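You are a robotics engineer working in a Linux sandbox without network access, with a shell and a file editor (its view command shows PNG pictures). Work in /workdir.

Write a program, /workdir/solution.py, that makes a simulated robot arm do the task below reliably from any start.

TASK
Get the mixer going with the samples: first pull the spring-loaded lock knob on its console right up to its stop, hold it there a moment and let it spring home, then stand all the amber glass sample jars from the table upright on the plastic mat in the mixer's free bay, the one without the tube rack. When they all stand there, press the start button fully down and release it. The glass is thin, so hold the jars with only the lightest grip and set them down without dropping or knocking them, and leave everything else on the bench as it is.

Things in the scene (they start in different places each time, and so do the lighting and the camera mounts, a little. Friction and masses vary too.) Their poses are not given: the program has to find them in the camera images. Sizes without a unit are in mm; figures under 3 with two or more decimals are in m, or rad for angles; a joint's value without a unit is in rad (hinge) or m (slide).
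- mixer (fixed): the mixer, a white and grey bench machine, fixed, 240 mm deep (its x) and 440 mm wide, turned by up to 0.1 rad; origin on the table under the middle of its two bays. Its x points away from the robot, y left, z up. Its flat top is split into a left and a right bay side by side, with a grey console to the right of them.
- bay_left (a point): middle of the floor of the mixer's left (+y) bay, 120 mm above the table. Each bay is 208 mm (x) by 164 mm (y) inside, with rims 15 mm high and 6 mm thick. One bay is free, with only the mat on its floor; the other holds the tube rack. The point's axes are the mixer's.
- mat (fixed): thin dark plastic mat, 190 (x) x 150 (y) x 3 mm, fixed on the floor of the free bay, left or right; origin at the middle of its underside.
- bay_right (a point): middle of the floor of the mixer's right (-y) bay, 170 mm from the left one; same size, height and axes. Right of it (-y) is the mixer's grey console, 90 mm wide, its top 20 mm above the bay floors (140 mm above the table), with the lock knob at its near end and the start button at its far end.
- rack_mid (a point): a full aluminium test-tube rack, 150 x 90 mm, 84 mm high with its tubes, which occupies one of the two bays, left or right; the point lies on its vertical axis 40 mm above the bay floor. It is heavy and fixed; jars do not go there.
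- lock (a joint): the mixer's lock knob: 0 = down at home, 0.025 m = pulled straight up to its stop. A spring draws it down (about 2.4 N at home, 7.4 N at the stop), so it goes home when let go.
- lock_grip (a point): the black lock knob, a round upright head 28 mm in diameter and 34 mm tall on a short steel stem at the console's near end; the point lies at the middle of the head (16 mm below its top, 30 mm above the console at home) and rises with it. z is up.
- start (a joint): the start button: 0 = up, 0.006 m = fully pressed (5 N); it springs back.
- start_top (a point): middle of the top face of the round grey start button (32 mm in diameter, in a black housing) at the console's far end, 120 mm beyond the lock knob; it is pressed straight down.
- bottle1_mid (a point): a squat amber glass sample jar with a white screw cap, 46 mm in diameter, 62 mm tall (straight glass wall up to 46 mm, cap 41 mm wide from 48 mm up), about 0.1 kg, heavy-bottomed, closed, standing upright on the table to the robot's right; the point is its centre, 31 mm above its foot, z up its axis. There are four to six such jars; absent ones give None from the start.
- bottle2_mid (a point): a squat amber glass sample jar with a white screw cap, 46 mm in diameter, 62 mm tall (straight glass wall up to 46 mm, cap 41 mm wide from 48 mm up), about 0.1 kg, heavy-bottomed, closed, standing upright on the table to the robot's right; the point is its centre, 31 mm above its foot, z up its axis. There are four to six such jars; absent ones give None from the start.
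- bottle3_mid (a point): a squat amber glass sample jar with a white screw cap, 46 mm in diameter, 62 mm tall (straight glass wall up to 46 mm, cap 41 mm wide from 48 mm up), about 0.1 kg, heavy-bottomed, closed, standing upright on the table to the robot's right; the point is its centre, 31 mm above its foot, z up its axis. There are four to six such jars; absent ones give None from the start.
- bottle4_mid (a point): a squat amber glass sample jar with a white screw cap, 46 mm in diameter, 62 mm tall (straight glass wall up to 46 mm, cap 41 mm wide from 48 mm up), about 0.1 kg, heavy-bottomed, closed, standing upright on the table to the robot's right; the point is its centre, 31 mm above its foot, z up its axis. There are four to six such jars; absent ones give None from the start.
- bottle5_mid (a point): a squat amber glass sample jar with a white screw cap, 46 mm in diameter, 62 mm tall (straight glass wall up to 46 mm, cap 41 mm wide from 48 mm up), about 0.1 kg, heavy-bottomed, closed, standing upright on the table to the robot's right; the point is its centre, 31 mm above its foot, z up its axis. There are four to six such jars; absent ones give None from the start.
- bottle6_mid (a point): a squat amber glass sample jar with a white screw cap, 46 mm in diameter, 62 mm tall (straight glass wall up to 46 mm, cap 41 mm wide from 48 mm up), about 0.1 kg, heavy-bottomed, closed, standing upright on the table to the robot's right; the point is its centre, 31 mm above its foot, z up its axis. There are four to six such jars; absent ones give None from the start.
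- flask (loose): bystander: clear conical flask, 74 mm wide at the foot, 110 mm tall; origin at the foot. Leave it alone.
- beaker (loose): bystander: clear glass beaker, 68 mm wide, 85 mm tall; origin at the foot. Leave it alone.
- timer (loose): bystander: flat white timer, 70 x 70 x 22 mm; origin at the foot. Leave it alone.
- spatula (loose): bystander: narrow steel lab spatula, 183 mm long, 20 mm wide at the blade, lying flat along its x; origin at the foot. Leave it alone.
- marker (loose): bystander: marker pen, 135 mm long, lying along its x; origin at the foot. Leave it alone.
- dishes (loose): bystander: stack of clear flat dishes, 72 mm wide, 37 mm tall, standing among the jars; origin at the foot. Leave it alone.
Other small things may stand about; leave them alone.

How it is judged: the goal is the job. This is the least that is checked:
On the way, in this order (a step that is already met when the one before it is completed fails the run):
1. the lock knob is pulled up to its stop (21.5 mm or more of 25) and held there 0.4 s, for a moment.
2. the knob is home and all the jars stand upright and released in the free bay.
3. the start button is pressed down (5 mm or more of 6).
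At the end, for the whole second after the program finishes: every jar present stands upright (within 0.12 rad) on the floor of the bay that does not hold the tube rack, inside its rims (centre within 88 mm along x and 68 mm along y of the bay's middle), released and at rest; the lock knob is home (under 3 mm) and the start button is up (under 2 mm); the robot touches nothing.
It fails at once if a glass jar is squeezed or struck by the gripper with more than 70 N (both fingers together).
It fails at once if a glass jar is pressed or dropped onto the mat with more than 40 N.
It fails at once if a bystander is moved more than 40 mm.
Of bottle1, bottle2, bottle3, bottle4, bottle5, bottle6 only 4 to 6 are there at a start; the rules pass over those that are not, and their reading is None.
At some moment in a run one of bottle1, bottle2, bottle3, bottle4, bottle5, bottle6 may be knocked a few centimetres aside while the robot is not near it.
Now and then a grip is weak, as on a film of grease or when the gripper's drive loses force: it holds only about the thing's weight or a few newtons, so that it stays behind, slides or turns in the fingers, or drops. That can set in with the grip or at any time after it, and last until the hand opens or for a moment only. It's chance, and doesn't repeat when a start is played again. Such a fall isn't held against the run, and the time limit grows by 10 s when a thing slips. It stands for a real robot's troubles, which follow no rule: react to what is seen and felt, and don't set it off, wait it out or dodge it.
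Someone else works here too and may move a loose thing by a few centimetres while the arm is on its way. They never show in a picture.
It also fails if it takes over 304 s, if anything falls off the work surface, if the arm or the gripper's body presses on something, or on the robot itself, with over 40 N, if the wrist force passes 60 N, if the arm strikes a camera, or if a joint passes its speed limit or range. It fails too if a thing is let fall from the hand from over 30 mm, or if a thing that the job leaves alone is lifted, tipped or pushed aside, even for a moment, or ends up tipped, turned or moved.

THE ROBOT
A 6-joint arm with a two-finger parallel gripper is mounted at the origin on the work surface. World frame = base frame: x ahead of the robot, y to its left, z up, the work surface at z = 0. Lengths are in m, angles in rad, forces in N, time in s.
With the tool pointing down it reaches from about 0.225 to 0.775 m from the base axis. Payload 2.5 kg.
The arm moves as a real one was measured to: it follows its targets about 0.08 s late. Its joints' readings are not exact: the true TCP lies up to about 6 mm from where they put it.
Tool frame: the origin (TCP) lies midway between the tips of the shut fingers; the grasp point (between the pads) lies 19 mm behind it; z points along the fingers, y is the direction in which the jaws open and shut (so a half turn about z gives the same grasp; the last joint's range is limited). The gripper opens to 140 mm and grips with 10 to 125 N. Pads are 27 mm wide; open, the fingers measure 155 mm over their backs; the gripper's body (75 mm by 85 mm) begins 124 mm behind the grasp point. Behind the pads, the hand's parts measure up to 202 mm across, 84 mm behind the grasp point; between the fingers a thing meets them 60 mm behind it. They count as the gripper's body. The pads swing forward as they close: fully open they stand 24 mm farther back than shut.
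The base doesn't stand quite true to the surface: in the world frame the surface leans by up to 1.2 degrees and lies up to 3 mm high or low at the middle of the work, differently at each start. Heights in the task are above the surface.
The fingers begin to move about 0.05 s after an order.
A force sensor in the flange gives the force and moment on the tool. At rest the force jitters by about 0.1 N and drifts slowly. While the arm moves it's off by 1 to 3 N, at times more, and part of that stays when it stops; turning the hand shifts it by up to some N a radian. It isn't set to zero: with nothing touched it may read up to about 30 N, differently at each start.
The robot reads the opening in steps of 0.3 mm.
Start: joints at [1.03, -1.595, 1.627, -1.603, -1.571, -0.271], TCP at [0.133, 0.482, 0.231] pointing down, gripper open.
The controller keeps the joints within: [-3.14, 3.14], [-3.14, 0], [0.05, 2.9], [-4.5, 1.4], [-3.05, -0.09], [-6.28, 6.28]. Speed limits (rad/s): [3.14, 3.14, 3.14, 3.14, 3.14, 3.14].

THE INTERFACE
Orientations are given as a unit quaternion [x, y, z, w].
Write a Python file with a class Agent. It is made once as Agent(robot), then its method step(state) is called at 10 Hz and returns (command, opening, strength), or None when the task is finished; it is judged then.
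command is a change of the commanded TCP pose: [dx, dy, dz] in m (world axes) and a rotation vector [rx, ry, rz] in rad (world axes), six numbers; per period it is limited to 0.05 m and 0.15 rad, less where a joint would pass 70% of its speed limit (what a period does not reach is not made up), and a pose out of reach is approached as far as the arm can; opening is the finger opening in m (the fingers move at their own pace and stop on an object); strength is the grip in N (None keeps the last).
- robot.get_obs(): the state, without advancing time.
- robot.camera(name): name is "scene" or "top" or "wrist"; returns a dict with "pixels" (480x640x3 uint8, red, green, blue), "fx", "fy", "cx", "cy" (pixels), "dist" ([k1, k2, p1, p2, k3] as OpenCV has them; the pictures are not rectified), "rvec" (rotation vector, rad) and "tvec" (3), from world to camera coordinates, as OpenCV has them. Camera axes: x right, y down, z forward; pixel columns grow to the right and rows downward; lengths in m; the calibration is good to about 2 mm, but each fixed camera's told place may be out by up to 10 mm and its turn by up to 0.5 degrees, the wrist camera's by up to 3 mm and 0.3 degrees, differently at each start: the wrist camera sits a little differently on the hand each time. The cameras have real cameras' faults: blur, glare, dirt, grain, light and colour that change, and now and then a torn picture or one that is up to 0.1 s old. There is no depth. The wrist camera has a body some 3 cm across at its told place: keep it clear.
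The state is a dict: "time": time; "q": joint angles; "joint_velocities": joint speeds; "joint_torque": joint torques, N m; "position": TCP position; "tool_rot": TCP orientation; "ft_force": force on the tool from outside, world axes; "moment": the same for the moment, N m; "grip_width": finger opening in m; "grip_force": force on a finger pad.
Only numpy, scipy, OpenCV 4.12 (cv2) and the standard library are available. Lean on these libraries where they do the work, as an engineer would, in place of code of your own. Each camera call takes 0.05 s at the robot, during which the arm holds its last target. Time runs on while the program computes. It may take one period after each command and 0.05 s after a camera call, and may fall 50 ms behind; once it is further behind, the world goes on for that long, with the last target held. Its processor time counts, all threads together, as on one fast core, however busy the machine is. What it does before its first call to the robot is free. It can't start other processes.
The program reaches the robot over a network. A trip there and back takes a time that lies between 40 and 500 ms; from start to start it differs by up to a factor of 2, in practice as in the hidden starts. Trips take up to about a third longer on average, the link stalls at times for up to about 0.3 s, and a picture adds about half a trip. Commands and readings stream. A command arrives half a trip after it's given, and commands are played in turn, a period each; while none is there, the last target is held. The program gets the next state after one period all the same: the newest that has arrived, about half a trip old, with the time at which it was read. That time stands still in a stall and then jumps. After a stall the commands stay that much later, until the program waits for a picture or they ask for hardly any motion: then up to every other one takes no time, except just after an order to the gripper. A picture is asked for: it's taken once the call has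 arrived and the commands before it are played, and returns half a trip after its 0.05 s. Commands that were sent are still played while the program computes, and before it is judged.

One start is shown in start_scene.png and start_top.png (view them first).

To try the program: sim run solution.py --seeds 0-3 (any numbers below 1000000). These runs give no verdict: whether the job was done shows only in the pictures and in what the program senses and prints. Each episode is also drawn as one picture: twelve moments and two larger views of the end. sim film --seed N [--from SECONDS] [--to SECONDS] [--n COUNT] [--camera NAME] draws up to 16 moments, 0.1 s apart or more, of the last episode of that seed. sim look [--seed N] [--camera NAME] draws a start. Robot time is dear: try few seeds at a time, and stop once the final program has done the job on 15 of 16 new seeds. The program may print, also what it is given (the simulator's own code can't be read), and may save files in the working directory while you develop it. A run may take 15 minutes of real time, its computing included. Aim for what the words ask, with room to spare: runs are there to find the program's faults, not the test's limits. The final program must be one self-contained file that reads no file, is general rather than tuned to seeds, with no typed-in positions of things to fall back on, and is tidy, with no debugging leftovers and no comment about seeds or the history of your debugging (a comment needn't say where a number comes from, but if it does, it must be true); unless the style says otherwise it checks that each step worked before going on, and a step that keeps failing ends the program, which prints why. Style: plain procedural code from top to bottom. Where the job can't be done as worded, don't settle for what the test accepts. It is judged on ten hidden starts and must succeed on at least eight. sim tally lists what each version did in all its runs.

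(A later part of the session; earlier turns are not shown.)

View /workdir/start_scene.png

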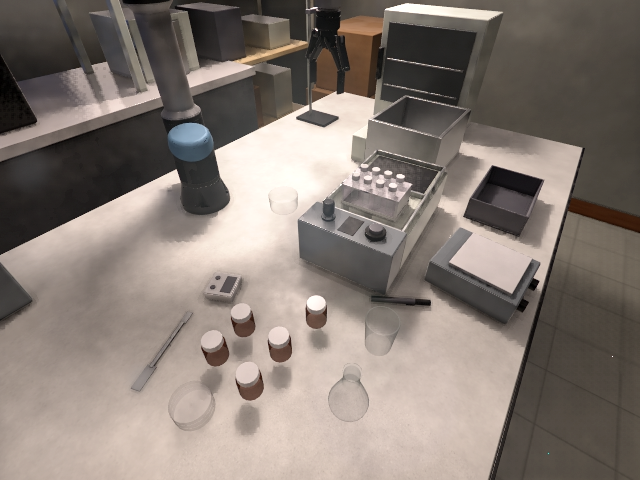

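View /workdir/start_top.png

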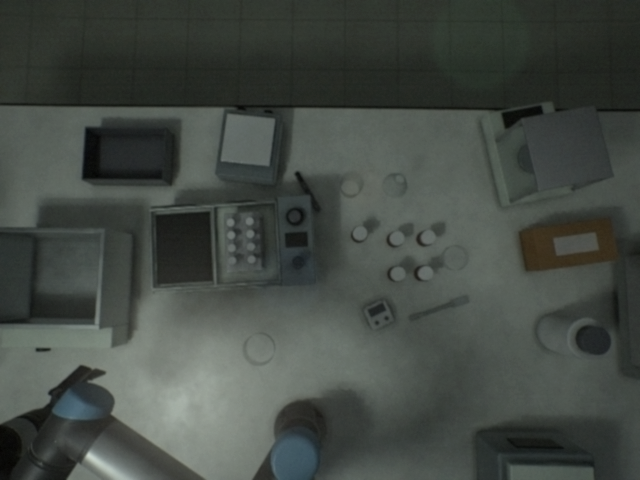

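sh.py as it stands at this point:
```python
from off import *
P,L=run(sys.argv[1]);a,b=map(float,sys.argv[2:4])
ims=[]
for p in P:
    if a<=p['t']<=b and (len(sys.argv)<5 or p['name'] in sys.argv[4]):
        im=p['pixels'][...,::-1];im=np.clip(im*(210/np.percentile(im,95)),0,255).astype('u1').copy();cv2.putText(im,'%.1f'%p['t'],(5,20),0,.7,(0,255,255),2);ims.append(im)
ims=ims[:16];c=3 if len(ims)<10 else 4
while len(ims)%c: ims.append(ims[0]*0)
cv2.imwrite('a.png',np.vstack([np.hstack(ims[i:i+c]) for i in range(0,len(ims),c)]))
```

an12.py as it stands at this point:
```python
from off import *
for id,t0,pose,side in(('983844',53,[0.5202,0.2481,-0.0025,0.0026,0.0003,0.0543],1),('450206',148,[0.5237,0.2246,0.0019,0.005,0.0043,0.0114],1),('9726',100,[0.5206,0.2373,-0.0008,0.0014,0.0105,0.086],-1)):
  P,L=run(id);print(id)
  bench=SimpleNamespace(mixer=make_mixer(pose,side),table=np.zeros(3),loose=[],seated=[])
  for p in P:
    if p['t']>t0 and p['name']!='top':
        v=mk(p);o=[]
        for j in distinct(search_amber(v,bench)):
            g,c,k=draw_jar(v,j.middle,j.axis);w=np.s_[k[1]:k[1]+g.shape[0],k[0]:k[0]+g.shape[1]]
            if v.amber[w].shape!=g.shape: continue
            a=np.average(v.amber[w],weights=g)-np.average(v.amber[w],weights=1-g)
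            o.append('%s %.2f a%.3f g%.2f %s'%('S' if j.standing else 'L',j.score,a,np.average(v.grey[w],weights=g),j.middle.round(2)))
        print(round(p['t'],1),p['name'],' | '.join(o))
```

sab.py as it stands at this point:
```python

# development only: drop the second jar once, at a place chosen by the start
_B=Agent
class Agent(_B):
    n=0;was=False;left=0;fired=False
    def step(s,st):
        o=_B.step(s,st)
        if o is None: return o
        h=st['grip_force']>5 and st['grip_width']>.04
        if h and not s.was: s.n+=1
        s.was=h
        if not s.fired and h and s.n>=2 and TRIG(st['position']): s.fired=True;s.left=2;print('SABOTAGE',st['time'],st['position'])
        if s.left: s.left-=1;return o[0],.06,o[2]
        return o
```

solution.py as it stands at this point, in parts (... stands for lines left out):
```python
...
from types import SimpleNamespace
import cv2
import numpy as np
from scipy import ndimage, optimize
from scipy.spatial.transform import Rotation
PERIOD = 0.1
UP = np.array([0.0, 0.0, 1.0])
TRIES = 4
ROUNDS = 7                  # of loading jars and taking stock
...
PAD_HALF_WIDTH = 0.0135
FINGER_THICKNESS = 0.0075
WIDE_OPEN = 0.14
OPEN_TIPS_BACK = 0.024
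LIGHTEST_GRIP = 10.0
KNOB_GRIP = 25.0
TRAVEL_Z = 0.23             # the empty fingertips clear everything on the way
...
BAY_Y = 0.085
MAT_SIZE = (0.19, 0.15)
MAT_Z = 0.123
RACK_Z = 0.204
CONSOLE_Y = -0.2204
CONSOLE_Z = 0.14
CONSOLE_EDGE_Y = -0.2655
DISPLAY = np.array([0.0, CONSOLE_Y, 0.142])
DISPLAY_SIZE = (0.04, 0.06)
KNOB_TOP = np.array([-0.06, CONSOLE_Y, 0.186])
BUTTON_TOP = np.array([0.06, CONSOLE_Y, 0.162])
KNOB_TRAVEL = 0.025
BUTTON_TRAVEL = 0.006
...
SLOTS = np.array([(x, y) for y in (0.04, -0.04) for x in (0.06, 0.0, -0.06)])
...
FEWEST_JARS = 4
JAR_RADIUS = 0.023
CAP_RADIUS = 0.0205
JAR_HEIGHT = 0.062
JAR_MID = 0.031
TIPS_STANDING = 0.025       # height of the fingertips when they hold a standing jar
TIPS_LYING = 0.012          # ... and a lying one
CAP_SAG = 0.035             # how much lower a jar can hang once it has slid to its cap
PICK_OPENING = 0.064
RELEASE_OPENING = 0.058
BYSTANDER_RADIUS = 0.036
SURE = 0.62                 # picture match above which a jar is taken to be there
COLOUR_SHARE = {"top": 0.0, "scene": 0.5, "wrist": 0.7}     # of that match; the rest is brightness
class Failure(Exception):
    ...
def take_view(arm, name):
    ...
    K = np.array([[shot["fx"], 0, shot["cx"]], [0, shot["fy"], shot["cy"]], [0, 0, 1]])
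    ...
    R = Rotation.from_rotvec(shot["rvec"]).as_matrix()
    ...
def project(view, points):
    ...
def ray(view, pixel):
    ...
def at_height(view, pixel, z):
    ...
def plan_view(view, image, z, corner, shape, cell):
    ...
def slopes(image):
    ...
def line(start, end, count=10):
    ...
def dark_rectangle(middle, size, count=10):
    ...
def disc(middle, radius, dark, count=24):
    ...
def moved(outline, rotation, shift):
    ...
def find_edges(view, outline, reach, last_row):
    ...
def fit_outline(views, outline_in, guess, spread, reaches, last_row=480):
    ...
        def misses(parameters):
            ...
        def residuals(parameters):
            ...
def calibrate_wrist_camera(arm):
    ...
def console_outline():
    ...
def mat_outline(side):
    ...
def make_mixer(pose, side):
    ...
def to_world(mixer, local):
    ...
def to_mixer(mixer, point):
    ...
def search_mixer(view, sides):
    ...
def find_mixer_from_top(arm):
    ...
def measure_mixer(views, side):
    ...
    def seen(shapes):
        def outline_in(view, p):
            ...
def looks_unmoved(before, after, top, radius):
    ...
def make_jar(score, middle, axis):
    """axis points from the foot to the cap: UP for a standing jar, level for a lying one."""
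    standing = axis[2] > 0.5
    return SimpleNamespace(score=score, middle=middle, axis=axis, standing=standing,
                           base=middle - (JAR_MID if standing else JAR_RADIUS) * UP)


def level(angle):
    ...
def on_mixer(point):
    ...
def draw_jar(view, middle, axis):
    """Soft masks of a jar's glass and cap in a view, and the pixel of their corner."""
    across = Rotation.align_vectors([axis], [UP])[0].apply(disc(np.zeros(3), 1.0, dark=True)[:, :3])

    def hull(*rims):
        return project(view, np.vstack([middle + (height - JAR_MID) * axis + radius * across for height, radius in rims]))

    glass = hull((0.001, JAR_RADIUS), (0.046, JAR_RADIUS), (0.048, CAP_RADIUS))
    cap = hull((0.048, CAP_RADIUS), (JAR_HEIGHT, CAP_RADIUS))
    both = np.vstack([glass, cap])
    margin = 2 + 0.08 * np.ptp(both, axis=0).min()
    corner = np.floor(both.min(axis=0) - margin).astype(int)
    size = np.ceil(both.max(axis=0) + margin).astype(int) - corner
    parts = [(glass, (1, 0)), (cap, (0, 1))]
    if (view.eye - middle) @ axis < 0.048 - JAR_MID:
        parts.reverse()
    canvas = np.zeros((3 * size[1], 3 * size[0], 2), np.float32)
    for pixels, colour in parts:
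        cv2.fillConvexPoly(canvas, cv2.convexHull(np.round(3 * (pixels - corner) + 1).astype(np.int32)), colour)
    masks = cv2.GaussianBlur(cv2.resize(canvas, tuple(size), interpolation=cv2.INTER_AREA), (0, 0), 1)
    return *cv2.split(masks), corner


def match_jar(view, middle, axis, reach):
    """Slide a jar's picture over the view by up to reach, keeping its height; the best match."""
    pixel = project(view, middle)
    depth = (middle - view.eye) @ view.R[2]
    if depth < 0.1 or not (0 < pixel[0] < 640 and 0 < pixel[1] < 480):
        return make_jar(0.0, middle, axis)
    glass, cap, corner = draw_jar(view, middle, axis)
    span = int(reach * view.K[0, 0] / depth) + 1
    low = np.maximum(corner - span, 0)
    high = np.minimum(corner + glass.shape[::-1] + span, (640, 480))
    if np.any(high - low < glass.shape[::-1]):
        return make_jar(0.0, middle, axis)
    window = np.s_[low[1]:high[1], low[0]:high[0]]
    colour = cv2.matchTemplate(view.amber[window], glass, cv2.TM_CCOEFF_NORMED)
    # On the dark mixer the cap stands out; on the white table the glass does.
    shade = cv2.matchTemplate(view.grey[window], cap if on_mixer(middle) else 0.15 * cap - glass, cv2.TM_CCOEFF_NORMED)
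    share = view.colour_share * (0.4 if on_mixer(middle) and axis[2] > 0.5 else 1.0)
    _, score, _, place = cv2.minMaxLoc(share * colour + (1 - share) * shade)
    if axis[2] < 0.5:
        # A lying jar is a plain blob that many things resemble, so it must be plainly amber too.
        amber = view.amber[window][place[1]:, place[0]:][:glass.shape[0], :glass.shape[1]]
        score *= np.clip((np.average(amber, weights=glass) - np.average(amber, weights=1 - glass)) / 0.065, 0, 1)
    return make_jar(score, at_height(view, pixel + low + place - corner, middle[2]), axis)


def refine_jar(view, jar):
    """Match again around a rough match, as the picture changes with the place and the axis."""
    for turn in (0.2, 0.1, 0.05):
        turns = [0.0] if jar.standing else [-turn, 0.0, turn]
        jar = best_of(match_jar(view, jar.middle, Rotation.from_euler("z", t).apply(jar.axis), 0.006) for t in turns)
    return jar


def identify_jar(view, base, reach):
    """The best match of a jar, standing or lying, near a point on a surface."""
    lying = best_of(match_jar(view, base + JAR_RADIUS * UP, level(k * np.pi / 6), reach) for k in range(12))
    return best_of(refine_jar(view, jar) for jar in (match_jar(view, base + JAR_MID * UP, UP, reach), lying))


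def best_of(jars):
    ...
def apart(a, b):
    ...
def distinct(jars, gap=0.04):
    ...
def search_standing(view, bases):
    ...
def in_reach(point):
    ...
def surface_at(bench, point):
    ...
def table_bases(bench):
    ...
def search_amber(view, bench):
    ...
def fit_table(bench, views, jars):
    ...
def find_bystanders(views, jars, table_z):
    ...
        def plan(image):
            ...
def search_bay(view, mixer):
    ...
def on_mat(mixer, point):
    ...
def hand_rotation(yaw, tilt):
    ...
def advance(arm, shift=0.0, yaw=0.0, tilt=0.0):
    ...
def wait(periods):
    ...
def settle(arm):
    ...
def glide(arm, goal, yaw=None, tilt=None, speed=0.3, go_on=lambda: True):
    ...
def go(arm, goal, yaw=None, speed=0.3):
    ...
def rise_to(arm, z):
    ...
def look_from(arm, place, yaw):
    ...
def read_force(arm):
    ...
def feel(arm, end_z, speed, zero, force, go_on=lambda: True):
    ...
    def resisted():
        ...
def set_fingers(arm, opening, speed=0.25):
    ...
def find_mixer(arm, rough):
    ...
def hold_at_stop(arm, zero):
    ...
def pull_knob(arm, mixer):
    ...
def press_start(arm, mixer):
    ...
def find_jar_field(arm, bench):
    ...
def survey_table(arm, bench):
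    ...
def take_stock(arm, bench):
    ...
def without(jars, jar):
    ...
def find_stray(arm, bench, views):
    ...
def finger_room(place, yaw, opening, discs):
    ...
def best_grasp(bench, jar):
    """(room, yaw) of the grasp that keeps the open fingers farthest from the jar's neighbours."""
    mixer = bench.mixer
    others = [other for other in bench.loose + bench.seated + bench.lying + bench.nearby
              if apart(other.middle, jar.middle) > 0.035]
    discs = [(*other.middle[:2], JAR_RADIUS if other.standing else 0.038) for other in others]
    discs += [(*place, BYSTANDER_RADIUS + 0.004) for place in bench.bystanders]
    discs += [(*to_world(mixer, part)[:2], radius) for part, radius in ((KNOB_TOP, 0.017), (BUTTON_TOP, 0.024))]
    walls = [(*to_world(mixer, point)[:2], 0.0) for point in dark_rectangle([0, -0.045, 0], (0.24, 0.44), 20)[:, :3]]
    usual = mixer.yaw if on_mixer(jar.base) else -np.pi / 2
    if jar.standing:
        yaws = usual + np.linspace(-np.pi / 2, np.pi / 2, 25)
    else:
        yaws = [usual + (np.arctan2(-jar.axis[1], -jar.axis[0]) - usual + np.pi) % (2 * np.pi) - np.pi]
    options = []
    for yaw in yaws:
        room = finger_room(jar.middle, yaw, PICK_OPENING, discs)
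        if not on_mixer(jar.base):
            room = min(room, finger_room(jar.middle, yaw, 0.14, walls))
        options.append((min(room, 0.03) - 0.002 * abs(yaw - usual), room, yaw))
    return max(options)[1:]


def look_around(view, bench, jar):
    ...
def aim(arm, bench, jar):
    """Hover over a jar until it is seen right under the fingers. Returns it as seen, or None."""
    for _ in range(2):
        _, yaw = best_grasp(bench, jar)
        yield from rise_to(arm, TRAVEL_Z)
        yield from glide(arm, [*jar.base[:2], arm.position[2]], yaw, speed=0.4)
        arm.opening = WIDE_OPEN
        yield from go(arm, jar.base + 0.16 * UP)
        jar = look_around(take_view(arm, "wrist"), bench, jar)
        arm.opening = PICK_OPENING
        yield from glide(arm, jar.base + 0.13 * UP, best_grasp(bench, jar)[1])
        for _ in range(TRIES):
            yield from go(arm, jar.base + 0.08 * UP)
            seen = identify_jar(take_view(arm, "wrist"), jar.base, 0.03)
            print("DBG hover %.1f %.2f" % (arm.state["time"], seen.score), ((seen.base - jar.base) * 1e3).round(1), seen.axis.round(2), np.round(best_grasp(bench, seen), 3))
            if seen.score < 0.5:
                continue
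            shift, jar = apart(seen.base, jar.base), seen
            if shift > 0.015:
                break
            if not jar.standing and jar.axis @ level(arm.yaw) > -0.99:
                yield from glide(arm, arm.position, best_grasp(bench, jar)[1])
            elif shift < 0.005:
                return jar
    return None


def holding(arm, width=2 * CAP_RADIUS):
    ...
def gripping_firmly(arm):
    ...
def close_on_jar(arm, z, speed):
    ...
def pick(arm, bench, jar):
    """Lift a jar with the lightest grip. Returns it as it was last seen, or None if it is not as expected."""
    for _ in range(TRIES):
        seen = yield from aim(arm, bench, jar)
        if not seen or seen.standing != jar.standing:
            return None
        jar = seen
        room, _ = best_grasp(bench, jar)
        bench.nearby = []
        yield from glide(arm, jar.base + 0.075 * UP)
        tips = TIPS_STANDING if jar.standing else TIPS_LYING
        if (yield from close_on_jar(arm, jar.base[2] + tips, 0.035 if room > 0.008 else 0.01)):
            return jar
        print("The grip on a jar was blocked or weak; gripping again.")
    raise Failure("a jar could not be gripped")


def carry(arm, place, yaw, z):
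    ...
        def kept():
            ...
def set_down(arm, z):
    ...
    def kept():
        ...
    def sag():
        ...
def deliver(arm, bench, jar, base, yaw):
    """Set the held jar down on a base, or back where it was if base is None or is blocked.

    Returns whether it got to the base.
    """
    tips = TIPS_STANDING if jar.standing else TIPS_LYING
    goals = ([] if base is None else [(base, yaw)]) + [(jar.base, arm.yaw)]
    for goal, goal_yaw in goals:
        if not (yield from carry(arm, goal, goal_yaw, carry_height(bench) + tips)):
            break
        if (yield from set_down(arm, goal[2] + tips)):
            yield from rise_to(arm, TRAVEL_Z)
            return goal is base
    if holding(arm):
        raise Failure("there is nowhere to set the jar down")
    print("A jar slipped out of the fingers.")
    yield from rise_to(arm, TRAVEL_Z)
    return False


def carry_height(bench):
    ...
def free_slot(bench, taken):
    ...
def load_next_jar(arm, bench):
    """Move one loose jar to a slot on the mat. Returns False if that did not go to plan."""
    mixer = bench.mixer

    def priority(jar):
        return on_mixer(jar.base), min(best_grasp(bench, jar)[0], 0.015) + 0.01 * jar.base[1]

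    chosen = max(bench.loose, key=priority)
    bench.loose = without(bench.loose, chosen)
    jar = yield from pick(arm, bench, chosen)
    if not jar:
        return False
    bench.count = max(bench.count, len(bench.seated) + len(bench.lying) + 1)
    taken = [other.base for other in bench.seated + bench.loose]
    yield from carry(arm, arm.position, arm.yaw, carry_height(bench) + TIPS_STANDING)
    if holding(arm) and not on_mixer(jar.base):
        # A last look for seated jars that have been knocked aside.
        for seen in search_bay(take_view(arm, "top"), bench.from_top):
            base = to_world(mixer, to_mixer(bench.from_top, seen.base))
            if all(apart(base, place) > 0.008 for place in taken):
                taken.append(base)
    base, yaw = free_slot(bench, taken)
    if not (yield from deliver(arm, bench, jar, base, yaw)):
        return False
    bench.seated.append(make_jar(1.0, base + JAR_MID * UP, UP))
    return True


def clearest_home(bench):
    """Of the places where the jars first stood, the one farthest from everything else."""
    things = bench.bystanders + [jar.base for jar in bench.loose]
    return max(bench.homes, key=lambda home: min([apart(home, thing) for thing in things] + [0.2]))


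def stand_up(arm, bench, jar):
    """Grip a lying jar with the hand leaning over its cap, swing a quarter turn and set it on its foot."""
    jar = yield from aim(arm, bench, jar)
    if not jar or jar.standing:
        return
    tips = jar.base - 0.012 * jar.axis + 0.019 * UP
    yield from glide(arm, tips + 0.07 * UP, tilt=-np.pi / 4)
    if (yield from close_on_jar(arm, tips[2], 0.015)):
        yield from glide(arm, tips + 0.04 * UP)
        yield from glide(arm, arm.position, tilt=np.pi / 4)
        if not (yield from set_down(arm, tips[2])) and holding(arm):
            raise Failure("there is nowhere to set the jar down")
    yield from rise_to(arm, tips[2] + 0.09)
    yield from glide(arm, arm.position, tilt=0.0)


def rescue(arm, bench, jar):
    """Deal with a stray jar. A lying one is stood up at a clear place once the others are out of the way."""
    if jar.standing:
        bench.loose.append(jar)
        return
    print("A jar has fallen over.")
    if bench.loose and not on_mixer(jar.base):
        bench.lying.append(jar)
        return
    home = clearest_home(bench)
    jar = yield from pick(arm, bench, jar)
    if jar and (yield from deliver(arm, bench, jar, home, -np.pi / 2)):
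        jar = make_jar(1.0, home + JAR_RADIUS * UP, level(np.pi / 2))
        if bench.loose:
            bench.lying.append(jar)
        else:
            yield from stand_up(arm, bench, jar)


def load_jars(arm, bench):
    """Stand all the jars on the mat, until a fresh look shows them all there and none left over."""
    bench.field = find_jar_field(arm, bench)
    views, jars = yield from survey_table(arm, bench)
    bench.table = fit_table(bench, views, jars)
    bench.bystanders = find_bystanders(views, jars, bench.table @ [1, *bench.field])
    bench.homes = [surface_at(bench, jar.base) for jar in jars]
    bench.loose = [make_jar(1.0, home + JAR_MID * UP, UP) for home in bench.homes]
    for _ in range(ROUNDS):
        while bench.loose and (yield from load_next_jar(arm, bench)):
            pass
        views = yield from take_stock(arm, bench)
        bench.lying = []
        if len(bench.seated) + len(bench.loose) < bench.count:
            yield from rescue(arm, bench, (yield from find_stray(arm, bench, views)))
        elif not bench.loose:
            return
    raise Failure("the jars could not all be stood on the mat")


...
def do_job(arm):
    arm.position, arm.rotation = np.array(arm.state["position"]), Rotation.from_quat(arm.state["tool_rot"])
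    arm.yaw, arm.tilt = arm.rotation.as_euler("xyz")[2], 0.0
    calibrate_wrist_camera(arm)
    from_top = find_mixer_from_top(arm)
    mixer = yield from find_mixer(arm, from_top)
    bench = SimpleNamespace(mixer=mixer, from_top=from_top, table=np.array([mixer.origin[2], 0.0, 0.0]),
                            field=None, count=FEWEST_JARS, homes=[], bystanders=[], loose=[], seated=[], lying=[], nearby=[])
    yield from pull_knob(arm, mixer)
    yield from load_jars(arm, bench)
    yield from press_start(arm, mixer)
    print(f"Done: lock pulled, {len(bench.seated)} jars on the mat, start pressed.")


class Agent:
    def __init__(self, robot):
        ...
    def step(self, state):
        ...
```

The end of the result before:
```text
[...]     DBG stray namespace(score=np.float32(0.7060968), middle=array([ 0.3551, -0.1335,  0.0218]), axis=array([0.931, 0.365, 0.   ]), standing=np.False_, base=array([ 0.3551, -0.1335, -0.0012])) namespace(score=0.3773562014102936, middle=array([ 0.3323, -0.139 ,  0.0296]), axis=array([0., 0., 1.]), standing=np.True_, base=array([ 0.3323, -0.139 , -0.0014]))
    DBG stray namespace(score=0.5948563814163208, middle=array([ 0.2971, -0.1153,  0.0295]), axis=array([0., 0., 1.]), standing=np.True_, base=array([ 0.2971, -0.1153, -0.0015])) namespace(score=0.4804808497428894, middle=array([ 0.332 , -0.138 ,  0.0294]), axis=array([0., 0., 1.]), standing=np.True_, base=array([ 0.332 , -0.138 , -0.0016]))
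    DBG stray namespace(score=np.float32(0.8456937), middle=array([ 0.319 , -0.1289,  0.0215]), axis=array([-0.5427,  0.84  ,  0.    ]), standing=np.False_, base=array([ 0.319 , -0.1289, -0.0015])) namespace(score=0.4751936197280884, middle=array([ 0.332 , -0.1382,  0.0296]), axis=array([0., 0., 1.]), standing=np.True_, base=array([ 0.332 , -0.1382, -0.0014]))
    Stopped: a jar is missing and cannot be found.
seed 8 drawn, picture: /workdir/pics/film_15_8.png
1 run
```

```bash
cd /workdir; python3 sh.py 983844 61 74
```

View /workdir/a.png

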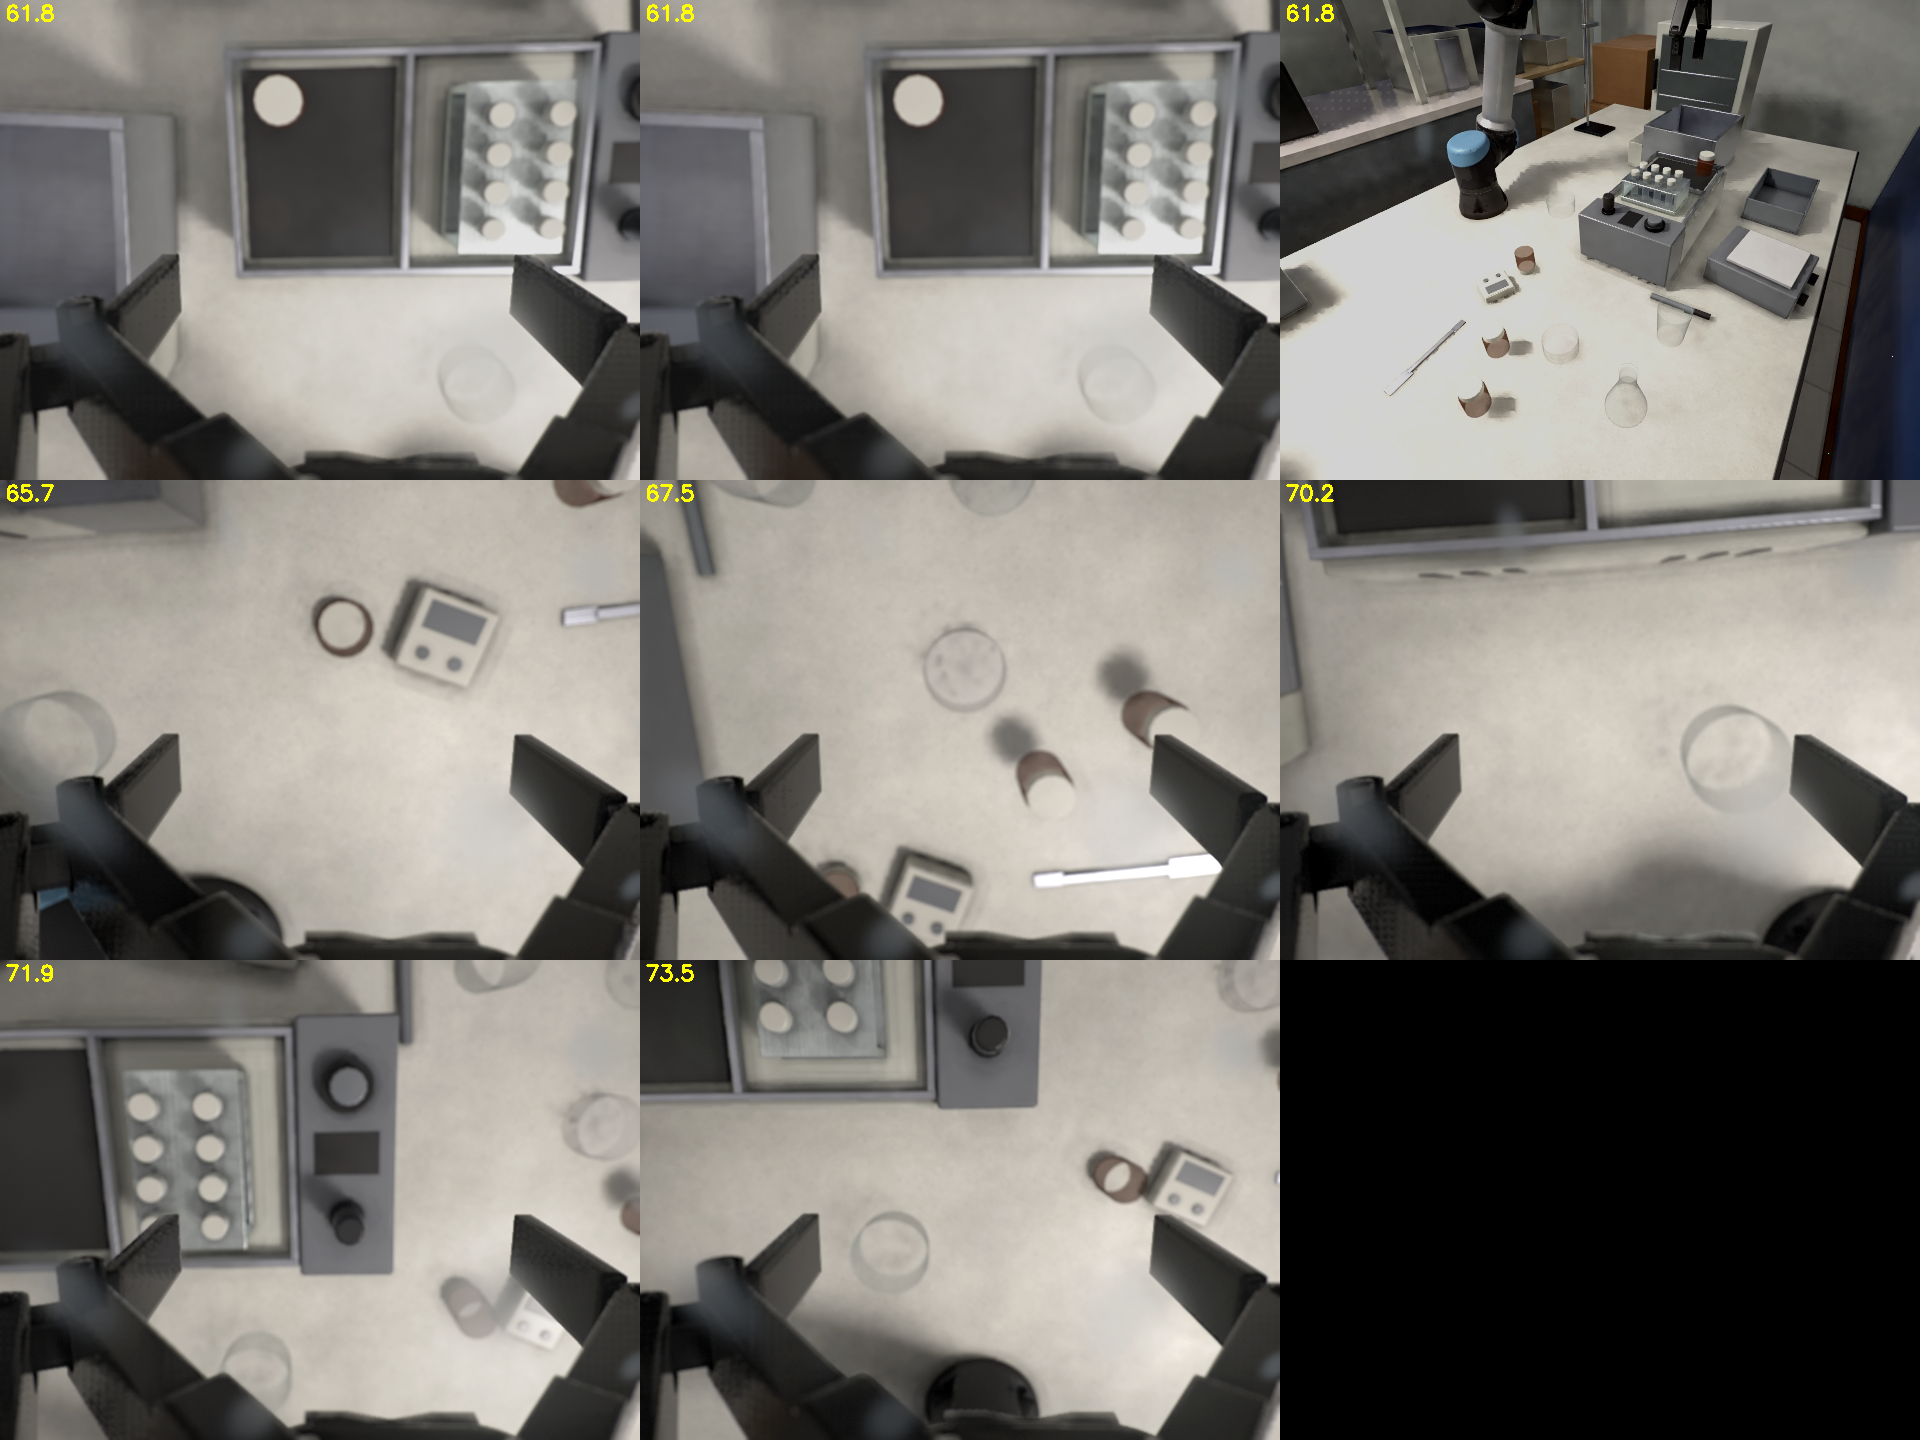

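```bash
cd /workdir; python3 - <<'E'
s=open('solution.py').read()
def rep(a,b):
    global s
    assert s.count(a)==1,(a,s.count(a))
    s=s.replace(a,b)
rep('''    """axis points from the foot to the cap: UP for a standing jar, level for a lying one."""
    standing = axis[2] > 0.5
    return SimpleNamespace(score=score, middle=middle, axis=axis, standing=standing,
                           base=middle - (JAR_MID if standing else JAR_RADIUS) * UP)
''','''    """axis points from the foot to the cap: up if the jar stands, level if it lies, or else down."""
    lying = abs(axis[2]) < 0.5
    return SimpleNamespace(score=score, middle=middle, axis=axis, standing=axis[2] > 0.5, lying=lying,
                           base=middle - (JAR_RADIUS if lying else JAR_MID) * UP,
                           tips=TIPS_LYING if lying else TIPS_STANDING)
''')
rep('''    for pixels, colour in parts:
        cv2.fillConvexPoly(canvas, cv2.convexHull(np.round(3 * (pixels - corner) + 1).astype(np.int32)), colour)
''','''    if axis[2] < -0.5:
        # Upside down, the cap shows through the jar's foot.
        area, opening = cv2.intersectConvexConvex(*(hull((height, 0.019)).astype(np.float32) for height in (0.0, 0.048)))
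        if area > 1:
            parts.append((opening[:, 0], (0, 1)))
    for pixels, colour in parts:
        cv2.fillConvexPoly(canvas, cv2.convexHull(np.round(3 * (pixels - corner) + 1).astype(np.int32)), colour)
''')
rep('''    if axis[2] < 0.5:
        # A lying''','''    if abs(axis[2]) < 0.5:
        # A lying''')
rep("turns = [0.0] if jar.standing else [-turn, 0.0, turn]","turns = [-turn, 0.0, turn] if jar.lying else [0.0]")
rep('''    """The best match of a jar, standing or lying, near a point on a surface."""
    lying = best_of(match_jar(view, base + JAR_RADIUS * UP, level(k * np.pi / 6), reach) for k in range(12))
    return best_of(refine_jar(view, jar) for jar in (match_jar(view, base + JAR_MID * UP, UP, reach), lying))
''','''    """The best match of a jar in any pose near a point on a surface; in doubt, it stands."""
    standing, upturned = (refine_jar(view, match_jar(view, base + JAR_MID * UP, axis, reach)) for axis in (UP, -UP))
    lying = refine_jar(view, best_of(match_jar(view, base + JAR_RADIUS * UP, level(k * np.pi / 6), reach) for k in range(12)))
    fallen = best_of((lying, upturned))
    return fallen if fallen.score > max(standing.score + 0.08, SURE) else standing
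''')
rep("JAR_RADIUS if other.standing else 0.038","0.038 if other.lying else JAR_RADIUS")
rep('''    if jar.standing:
        yaws = usual + np.linspace(-np.pi / 2, np.pi / 2, 25)
    else:
        yaws = [usual + (np.arctan2(-jar.axis[1], -jar.axis[0]) - usual + np.pi) % (2 * np.pi) - np.pi]
''','''    if jar.lying:
        yaws = [usual + (np.arctan2(-jar.axis[1], -jar.axis[0]) - usual + np.pi) % (2 * np.pi) - np.pi]
    else:
        yaws = usual + np.linspace(-np.pi / 2, np.pi / 2, 25)
''')
rep("if not jar.standing and jar.axis @ level(arm.yaw) > -0.99:","if jar.lying and jar.axis @ level(arm.yaw) > -0.99:")
rep('''        tips = TIPS_STANDING if jar.standing else TIPS_LYING
        if (yield from close_on_jar(arm, jar.base[2] + tips,''','''        if (yield from close_on_jar(arm, jar.base[2] + jar.tips,''')
rep('''    tips = TIPS_STANDING if jar.standing else TIPS_LYING
    goals''','''    goals''')
rep("carry_height(bench) + tips","carry_height(bench) + jar.tips")
rep("goal[2] + tips","goal[2] + jar.tips")
rep("carry_height(bench) + TIPS_STANDING","carry_height(bench) + jar.tips")
s=s.replace("bench.lying","bench.fallen").replace("lying=[], nearby","fallen=[], nearby")
a=s.index('def stand_up');b=s.index('def load_jars')
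s=s[:a]+'''def quarter_turn(arm, bench, jar):
    """Turn an upturned jar onto its side, or a lying one onto its foot. Returns it as it should now be.

    The hand grips it leaning 45 degrees one way, swings over and sets it down leaning the other way.
    """
    jar = yield from aim(arm, bench, jar)
    if not jar or jar.standing:
        return jar
    yaw = arm.yaw if jar.lying else -np.pi / 2
    turn = Rotation.from_rotvec(np.pi / 2 * level(yaw + np.pi / 2))
    # The fingertips pass the jar's middle by so little that their lower corner stays off the table.
    past_middle = (0.012 * level(yaw) - 0.004 * UP) if jar.lying else (0.004 * level(yaw) - 0.006 * UP)
    tips = jar.middle + past_middle
    middle = jar.base + (JAR_MID if jar.lying else JAR_RADIUS) * UP
    yield from glide(arm, tips + 0.07 * UP, yaw, tilt=-np.pi / 4)
    if (yield from close_on_jar(arm, tips[2], 0.02)):
        yield from glide(arm, middle + turn.apply(past_middle) + 0.035 * UP)
        yield from glide(arm, arm.position, tilt=np.pi / 4)
        if not (yield from set_down(arm, middle[2] + turn.apply(past_middle)[2])) and holding(arm):
            raise Failure("there is nowhere to set the jar down")
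        jar = make_jar(1.0, middle, turn.apply(jar.axis))
    yield from rise_to(arm, tips[2] + 0.09)
    yield from glide(arm, arm.position, tilt=0.0)
    return jar


def rescue(arm, bench, jar):
    """Make a stray jar a loose one. A fallen one is stood up at a clear place once the others are loaded."""
    if not jar.standing:
        print("A jar has fallen over.")
        if on_mixer(jar.base) or not bench.loose:
            home = clearest_home(bench)
            jar = yield from pick(arm, bench, jar)
            if not (jar and (yield from deliver(arm, bench, jar, home, -np.pi / 2))):
                return
            jar = make_jar(1.0, home + jar.middle - jar.base, level(np.pi / 2) if jar.lying else jar.axis)
        if bench.loose:
            bench.fallen.append(jar)
            return
    for _ in range(TRIES):
        if jar and not jar.standing:
            jar = yield from quarter_turn(arm, bench, jar)
    if jar and jar.standing:
        bench.loose.append(jar)


'''+s[b:]
open('solution.py','w').write(s)
E
python3 an12.py | head -28 | sed 's/ L / F /'
sed -i 's/return o\[0\],.06,o\[2\]/return o[0],.049,o[2]/' sab.py
(cat solution.py tail.py sab.py; echo "TRIG=lambda p:p[1]>-.17 and p[2]>.2") > dev.py;  sim run dev.py --seeds 8-9 | cut -c1-260
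```

```text
983844
54.4 wrist S 0.93 a0.058 g0.52 [ 0.51 -0.44  0.03] | S 0.91 a0.053 g0.58 [ 0.45 -0.34  0.03] | F 0.91 a0.059 g0.60 [ 0.33 -0.14  0.03]
55.8 wrist S 0.91 a0.053 g0.54 [ 0.45 -0.34  0.03] | S 0.88 a0.039 g0.58 [ 0.5  -0.44  0.03]
57.0 wrist S 0.92 a0.059 g0.55 [ 0.45 -0.34  0.03] | S 0.92 a0.055 g0.56 [ 0.51 -0.44  0.03]
58.4 wrist S 0.88 a0.059 g0.64 [ 0.45 -0.34  0.03] | F 0.78 a0.062 g0.57 [ 0.34 -0.14  0.03]
61.8 wrist 
61.8 wrist 
61.8 scene S 0.90 a0.127 g0.57 [ 0.45 -0.34  0.03] | S 0.88 a0.115 g0.54 [ 0.51 -0.43  0.03] | F 0.88 a0.133 g0.57 [ 0.32 -0.13  0.02] | S 0.83 a0.136 g0.16 [0.58 0.36 0.15] | S 0.70 a0.025 g0.92 [ 0.58 -0.27  0.03]
65.7 wrist F 0.89 a0.042 g0.57 [ 0.33 -0.14  0.03]
67.5 wrist S 0.92 a0.058 g0.57 [ 0.45 -0.34  0.03] | S 0.80 a0.060 g0.52 [ 0.51 -0.44  0.03]
70.2 wrist 
71.9 wrist 
73.5 wrist F 0.86 a0.055 g0.59 [ 0.34 -0.14  0.03]
75.2 wrist F 0.89 a0.046 g0.54 [ 0.33 -0.14  0.03]
77.8 wrist 
79.3 wrist 
80.9 wrist S 0.97 a0.102 g0.41 [0.57 0.38 0.15]
83.0 wrist F 0.70 a0.060 g0.65 [ 0.36 -0.13  0.02]
85.1 wrist S 0.87 a0.055 g0.49 [ 0.45 -0.34  0.03] | F 0.86 a0.042 g0.58 [ 0.33 -0.14  0.03]
86.5 wrist S 0.91 a0.054 g0.45 [ 0.51 -0.44  0.03] | S 0.90 a0.047 g0.51 [ 0.45 -0.34  0.03] | F 0.89 a0.043 g0.56 [ 0.33 -0.14  0.03]
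87.8 wrist F 0.89 a0.044 g0.57 [ 0.33 -0.14  0.03]
90.0 wrist S 0.90 a0.053 g0.55 [ 0.44 -0.34  0.03] | F 0.87 a0.063 g0.52 [ 0.33 -0.15  0.03]
92.1 wrist F 0.90 a0.041 g0.57 [ 0.33 -0.14  0.03]
450206
150.6 wrist 
152.0 wrist 
153.1 wrist 
154.4 wrist 
seed 8: stopped at 304.01 s: out of time (304.01 s, 9.85 s of it while the program computed)
  peaks (forces smoothed over 0.04 s; joint_speed as a share of its limit): {'wrist_N': 25.65, 'joint_speed': 0.45}; upsets: ['bottle5 knocked at 16.1 s', 'bottle2 was moved 16 mm at 46.3 s']
  printed:
    ID 983844
    DBG mixer 0.8312637329101562 [ 0.5202  0.2481 -0.0024  0.0026  0.0003  0.0543  0.0103  0.0025 -0.0173] [148  89  86]
    DBG knob True 0.02577221983969402 -20.351979206401978
    DBG unmoved 0.9996495246887207 (10, 10)
    DBG scene [(0.92, [0.565, -0.17]), (0.89, [0.438, -0.349]), (0.89, [0.506, -0.434]), (0.77, [0.431, -0.265])]
    DBG wrist [([0.558, -0.17], [0.77, 0.94, 0.93, 0.91]), ([0.435, -0.201], [0.91, 0.93]), ([0.511, -0.439], [0.93, 0.86, 0.92, 0.74]), ([0.436, -0.354], [0.92, 0.89, 0.92, 0.89]), ([0.433, -0.268], [0.92])]
    DBG heights [[0.5202, 0.2481, -0.0024], [0.5607, -0.1705, -0.002], [0.434, -0.2003, -0.0011], [0.5079, -0.4371, 0.0024], [0.4397, -0.3539, 0.0014]]
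    DBG bystanders [(0.63, [0.718, -0.289]), (0.51, [0.552, -0.266]), (0.42, [0.322, -0.233]), (0.4, [0.722, -0.101]), (0.25, [0.54, 0.007]), (0.24, [0.626, -0.649]), (0.24, [0.322, -0.496])]
    DBG around [(0.9, [4.0, 2.0, 0.0])]
    DBG hover 25.8 0.88 [-0.6 -0.   0. ] [0. 0. 1.] [ 0.044 -1.571]
    DBG mat []
    DBG placed 40.8 True 0.5 0.045314 10.8
    DBG around [(0.9, [1.0, 4.0, 0.0])]
    DBG hover 46.8 0.88 [-0.   0.6  0. ] [0. 0. 1.] [ 0.035 -1.571]
    DBG mat [(0.85, [65.0, 37.0])]
    SABOTAGE 52.5333 [ 0.4402 -0.1663  0.2514]
    A jar slipped out of the fingers.
    DBG wrist [([0.511, -0.437], [0.93, 0.85, 0.92, 0.74]), ([0.451, -0.34], [0.92, 0.9, 0.92, 0.91]), ([0.34, -0.154], [0.64])]
    DBG mat [(0.95, [62.0, 42.0])]
    DBG mat [(0.96, [63.0, 42.0])]
    DBG stray namespace(score=np.float32(0.9168402), middle=array([ 0.3421, -0.1622,  0.0224]), axis=array([-0.931, -0.365,  0.   ]), standing=np.False_, lying=np.True_, base=array([ 0.3421, -0.1622, -0.0006]), tips=0.012) namespace(score=np.float32(0.95315015
    A jar has fallen over.
    DBG around [(0.9, [-4.0, 3.0, -0.0])]
    DBG hover 71.2 0.86 [ 0. -0.  0.] [0. 0. 1.] [ 0.048 -1.571]
    DBG mat [(0.84, [65.0, 37.0])]
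    DBG placed 86.5 True 1.3 0.045036 8.9
    DBG around [(0.9, [-7.0, 3.0, -0.0])]
    DBG hover 93.4 0.85 [-0.6 -0.   0. ] [0. 0. 1.] [ 0.115 -1.571]
    DBG mat [(0.85, [4.0, 37.0]), (0.82, [65.0, 37.0])]
    DBG placed 109.0 True 2.4 0.045036 8.0
    DBG wrist [([0.34, -0.154], [0.63])]
    DBG mat [(0.98, [1.0, 41.0]), (0.97, [-60.0, 40.0]), (0.95, [62.0, 42.0])]
    DBG mat [(0.97, [1.0, 41.0]), (0.97, [-60.0, 40.0]), (0.95, [62.0, 42.0])]
    DBG stray namespace(score=np.float32(0.9172929), middle=array([ 0.3567, -0.1553,  0.0224]), axis=array([0.9116, 0.411 , 0.    ]), standing=np.False_, lying=np.True_, base=array([ 0.3567, -0.1553, -0.0006]), tips=0.012) namespace(score=np.float32(0.9526979)
    A jar has fallen over.
    DBG around []
    DBG hover 130.9 0.91 [-14.4  -4.6   0. ] [-0.93 -0.36  0.  ] [-0.002  0.374]
    DBG around []
    DBG hover 137.9 0.92 [-0.1 -1.3  0. ] [-0.91 -0.41  0.  ] [-0.002  0.424]
    The grip on a jar was blocked or weak; gripping again.
    DBG around []
    DBG hover 148.4 0.92 [-0.2  0.5  0. ] [-0.93 -0.36  0.  ] [-0.003  0.374]
    DBG placed 168.6 True -2.5 0.045036 11.3
    DBG around []
    DBG hover 172.9 0.93 [  0.2 -16.9   0. ] [-0. -1.  0.] [ 0.137 -4.712]
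    DBG around []
    DBG hover 180.0 0.90 [0.6 0.6 0. ] [-0. -1.  0.] [ 0.136 -4.712]
    DBG placed 193.2 True 17.1 0.045036 26.1
    DBG around []
    DBG hover 203.1 0.88 [ 1.2 -4.2  0. ] [ 0.  0. -1.] [ 0.14  -1.571]
    DBG wrist [([0.481, -0.486], [0.66])]
    DBG mat [(0.98, [1.0, 41.0]), (0.97, [-60.0, 40.0]), (0.95, [62.0, 42.0])]
    DBG mat [(0.98, [1.0, 41.0]), (0.97, [-60.0, 40.0]), (0.95, [63.0, 42.0])]
    DBG stray namespace(score=0.8917263746261597, middle=array([ 0.517 , -0.4602,  0.0324]), axis=array([ 0.,  0., -1.]), standing=np.False_, lying=np.False_, base=array([ 0.517 , -0.4602,  0.0014]), tips=0.025) namespace(score=0.872067928314209, middle=array(
    A jar has fallen over.
    DBG around []
    DBG hover 222.4 0.88 [-1.1 -0.6  0. ] [ 0.  0. -1.] [ 0.14  -1.571]
    DBG placed 234.9 True -0.1 0.045036 15.2
    DBG around []
    DBG hover 239.0 0.88 [ 0.6 -0.6 -0. ] [ 0.  0. -1.] [ 0.12  -1.571]
    DBG placed 255.4 True -3.1 0.045036 12.3
    DBG around []
    DBG hover 261.8 0.93 [  1.4 -18.1  -0. ] [-0. -1.  0.] [ 0.138 -4.712]
    DBG around []
    DBG hover 269.0 0.90 [-0.   0.6  0. ] [-0. -1.  0.] [ 0.138 -4.712]
    DBG placed 282.5 True 16.8 0.045036 23.7
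    DBG around []
    DBG hover 292.2 0.88 [ 1.2 -4.2  0. ] [ 0.  0. -1.] [ 0.142 -1.571]
    DBG wrist [([0.482, -0.489], [0.67])]
    DBG mat [(0.97, [1.0, 41.0]), (0.97, [-60.0, 40.0]), (0.96, [62.0, 42.0])]
    DBG mat [(0.98, [1.0, 41.0]), (0.97, [-60.0, 40.0]), (0.95, [63.0, 42.0])]
seed 9: ran (195.92 s, 5.91 s of it while the program computed)
  peaks (forces smoothed over 0.04 s; joint_speed as a share of its limit): {'wrist_N': 19.26, 'joint_speed': 0.4}; upsets: ['bottle1 was moved 22 mm at 23.3 s', 'bottle5 knocked at 40.9 s']
  printed:
    ID 527066
    DBG mixer 0.6482475280761719 [ 0.5277  0.2369 -0.0049 -0.0164  0.0086  0.0704  0.014   0.0058 -0.0208] [121  91  86]
    DBG knob True 0.0256321988507483 -16.827031995532447
    DBG unmoved 0.9991826415061951 (10, 10)
    DBG scene [(0.91, [0.541, -0.334]), (0.88, [0.42, -0.167]), (0.85, [0.535, -0.155]), (0.84, [0.427, -0.255]), (0.84, [0.552, -0.243])]
    DBG wrist [([0.564, -0.346], [0.94, 0.73, 0.85, 0.92]), ([0.438, -0.181], [0.89, 0.92, 0.8, 0.87]), ([0.448, -0.268], [0.89, 0.85, 0.91, 0.91]), ([0.572, -0.254], [0.91, 0.86, 0.7, 0.88]), ([0.549, -0.164], [0.81, 0.89, 0.8, 0.88])]
    DBG heights [[0.5277, 0.2369, -0.0049], [0.5611, -0.3449, 0.0], [0.4412, -0.1835, 0.0001], [0.4478, -0.2672, 0.0002], [0.5686, -0.2536, 0.0], [0.5516, -0.1653, -0.0021]]
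    DBG bystanders [(0.51, [0.516, -0.454]), (0.49, [0.722, -0.289]), (0.44, [0.346, -0.251]), (0.36, [0.749, -0.054]), (0.31, [0.714, -0.134]), (0.31, [0.714, -0.136]), (0.28, [0.74, -0.632])]
    DBG around [(0.84, [2.0, -2.0, 0.0])]
    DBG hover 24.9 0.71 [-1.2  0.6  0. ] [0. 0. 1.] [ 0.05  -1.571]
    DBG mat []
    DBG placed 38.8 True 3.6 0.044758 11.2
    DBG around [(0.91, [3.0, 0.0, 0.0])]
    DBG hover 44.4 0.89 [-0.6  0.6  0. ] [0. 0. 1.] [ 0.039 -1.571]
    A jar slipped out of the fingers.
    DBG wrist [([0.564, -0.344], [0.92, 0.74, 0.79, 0.91]), ([0.441, -0.183], [0.89, 0.92, 0.67, 0.83]), ([0.547, -0.263], [0.91, 0.91, 0.78, 0.9]), ([0.449, -0.268], [0.89, 0.87, 0.81, 0.9])]
    DBG mat [(0.79, [25.0, 65.0])]
    DBG mat [(0.79, [25.0, 65.0])]
    DBG around [(0.82, [-1.0, -3.0, -0.0])]
    DBG hover 62.0 0.70 [-1.1 -1.8  0. ] [0. 0. 1.] [0.303 0.07 ]
    SABOTAGE 65.8083 [0.5403 0.3859 0.2071]
    A jar slipped out of the fingers.
    DBG wrist [([0.441, -0.183], [0.89, 0.93, 0.65, 0.85]), ([0.564, -0.344], [0.92, 0.74, 0.8, 0.91]), ([0.449, -0.268], [0.89, 0.85, 0.79, 0.9]), ([0.553, -0.264], [0.9, 0.9, 0.78, 0.89])]
    DBG mat [(0.77, [24.0, 63.0])]
    DBG mat [(0.77, [24.0, 63.0])]
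    DBG around [(0.88, [-1.0, -3.0, -0.0])]
    DBG hover 79.5 0.79 [-1.7 -1.3  0. ] [0. 0. 1.] [0.301 0.07 ]
    DBG placed 91.2 True -0.5 0.045036 10.1
    DBG around [(0.91, [2.0, 2.0, -0.0])]
    DBG hover 96.9 0.89 [-0.6  0.6  0. ] [0. 0. 1.] [ 0.041 -1.571]
    DBG mat [(0.71, [68.0, 37.0])]
    DBG placed 110.9 True 1.9 0.045036 6.2
    DBG around [(0.92, [-7.0, -0.0, 0.0])]
    DBG hover 116.8 0.84 [-0.   0.6  0. ] [0. 0. 1.] [ 0.035 -1.571]
    DBG mat [(0.83, [7.0, 38.0]), (0.7, [68.0, 37.0])]
    DBG placed 131.3 True 2.8 0.045314 10.7
    DBG around [(0.91, [-5.0, 2.0, 0.0])]
    DBG hover 137.2 0.92 [-0.9  0.8  0. ] [0. 0. 1.] [ 0.033 -0.654]
    DBG mat [(0.84, [7.0, 38.0]), (0.81, [-55.0, 37.0]), (0.7, [68.0, 37.0])]
    DBG placed 151.9 True 0.6 0.045591999999999994 10.6
    DBG around [(0.92, [-7.0, -0.0, -0.0])]
    DBG hover 157.9 0.90 [-1.2  1.2  0. ] [0. 0. 1.] [ 0.057 -1.571]
    DBG mat [(0.84, [7.0, 38.0]), (0.81, [65.0, -43.0]), (0.81, [-55.0, 37.0]), (0.71, [68.0, 37.0])]
    DBG placed 173.1 True 1.5 0.045314 13.5
    DBG wrist []
    DBG mat [(0.94, [65.0, -37.0]), (0.93, [4.0, -39.0]), (0.9, [3.0, 42.0]), (0.88, [-60.0, 41.0]), (0.86, [65.0, 43.0])]
    DBG mat [(0.95, [65.0, -37.0]), (0.94, [4.0, -39.0]), (0.94, [3.0, 42.0]), (0.91, [-60.0, 41.0]), (0.88, [65.0, 43.0])]
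    DBG button True 0.006216495107576547 0.0019795525361943345
    DBG unmoved 0.9989312887191772 (10, 10)
    Done: lock pulled, 5 jars on the mat, start pressed.
seed 8 drawn, picture: /workdir/pics/film_17_8.png
seed 9 drawn, picture: /workdir/pics/film_17_9.png
2 run
```

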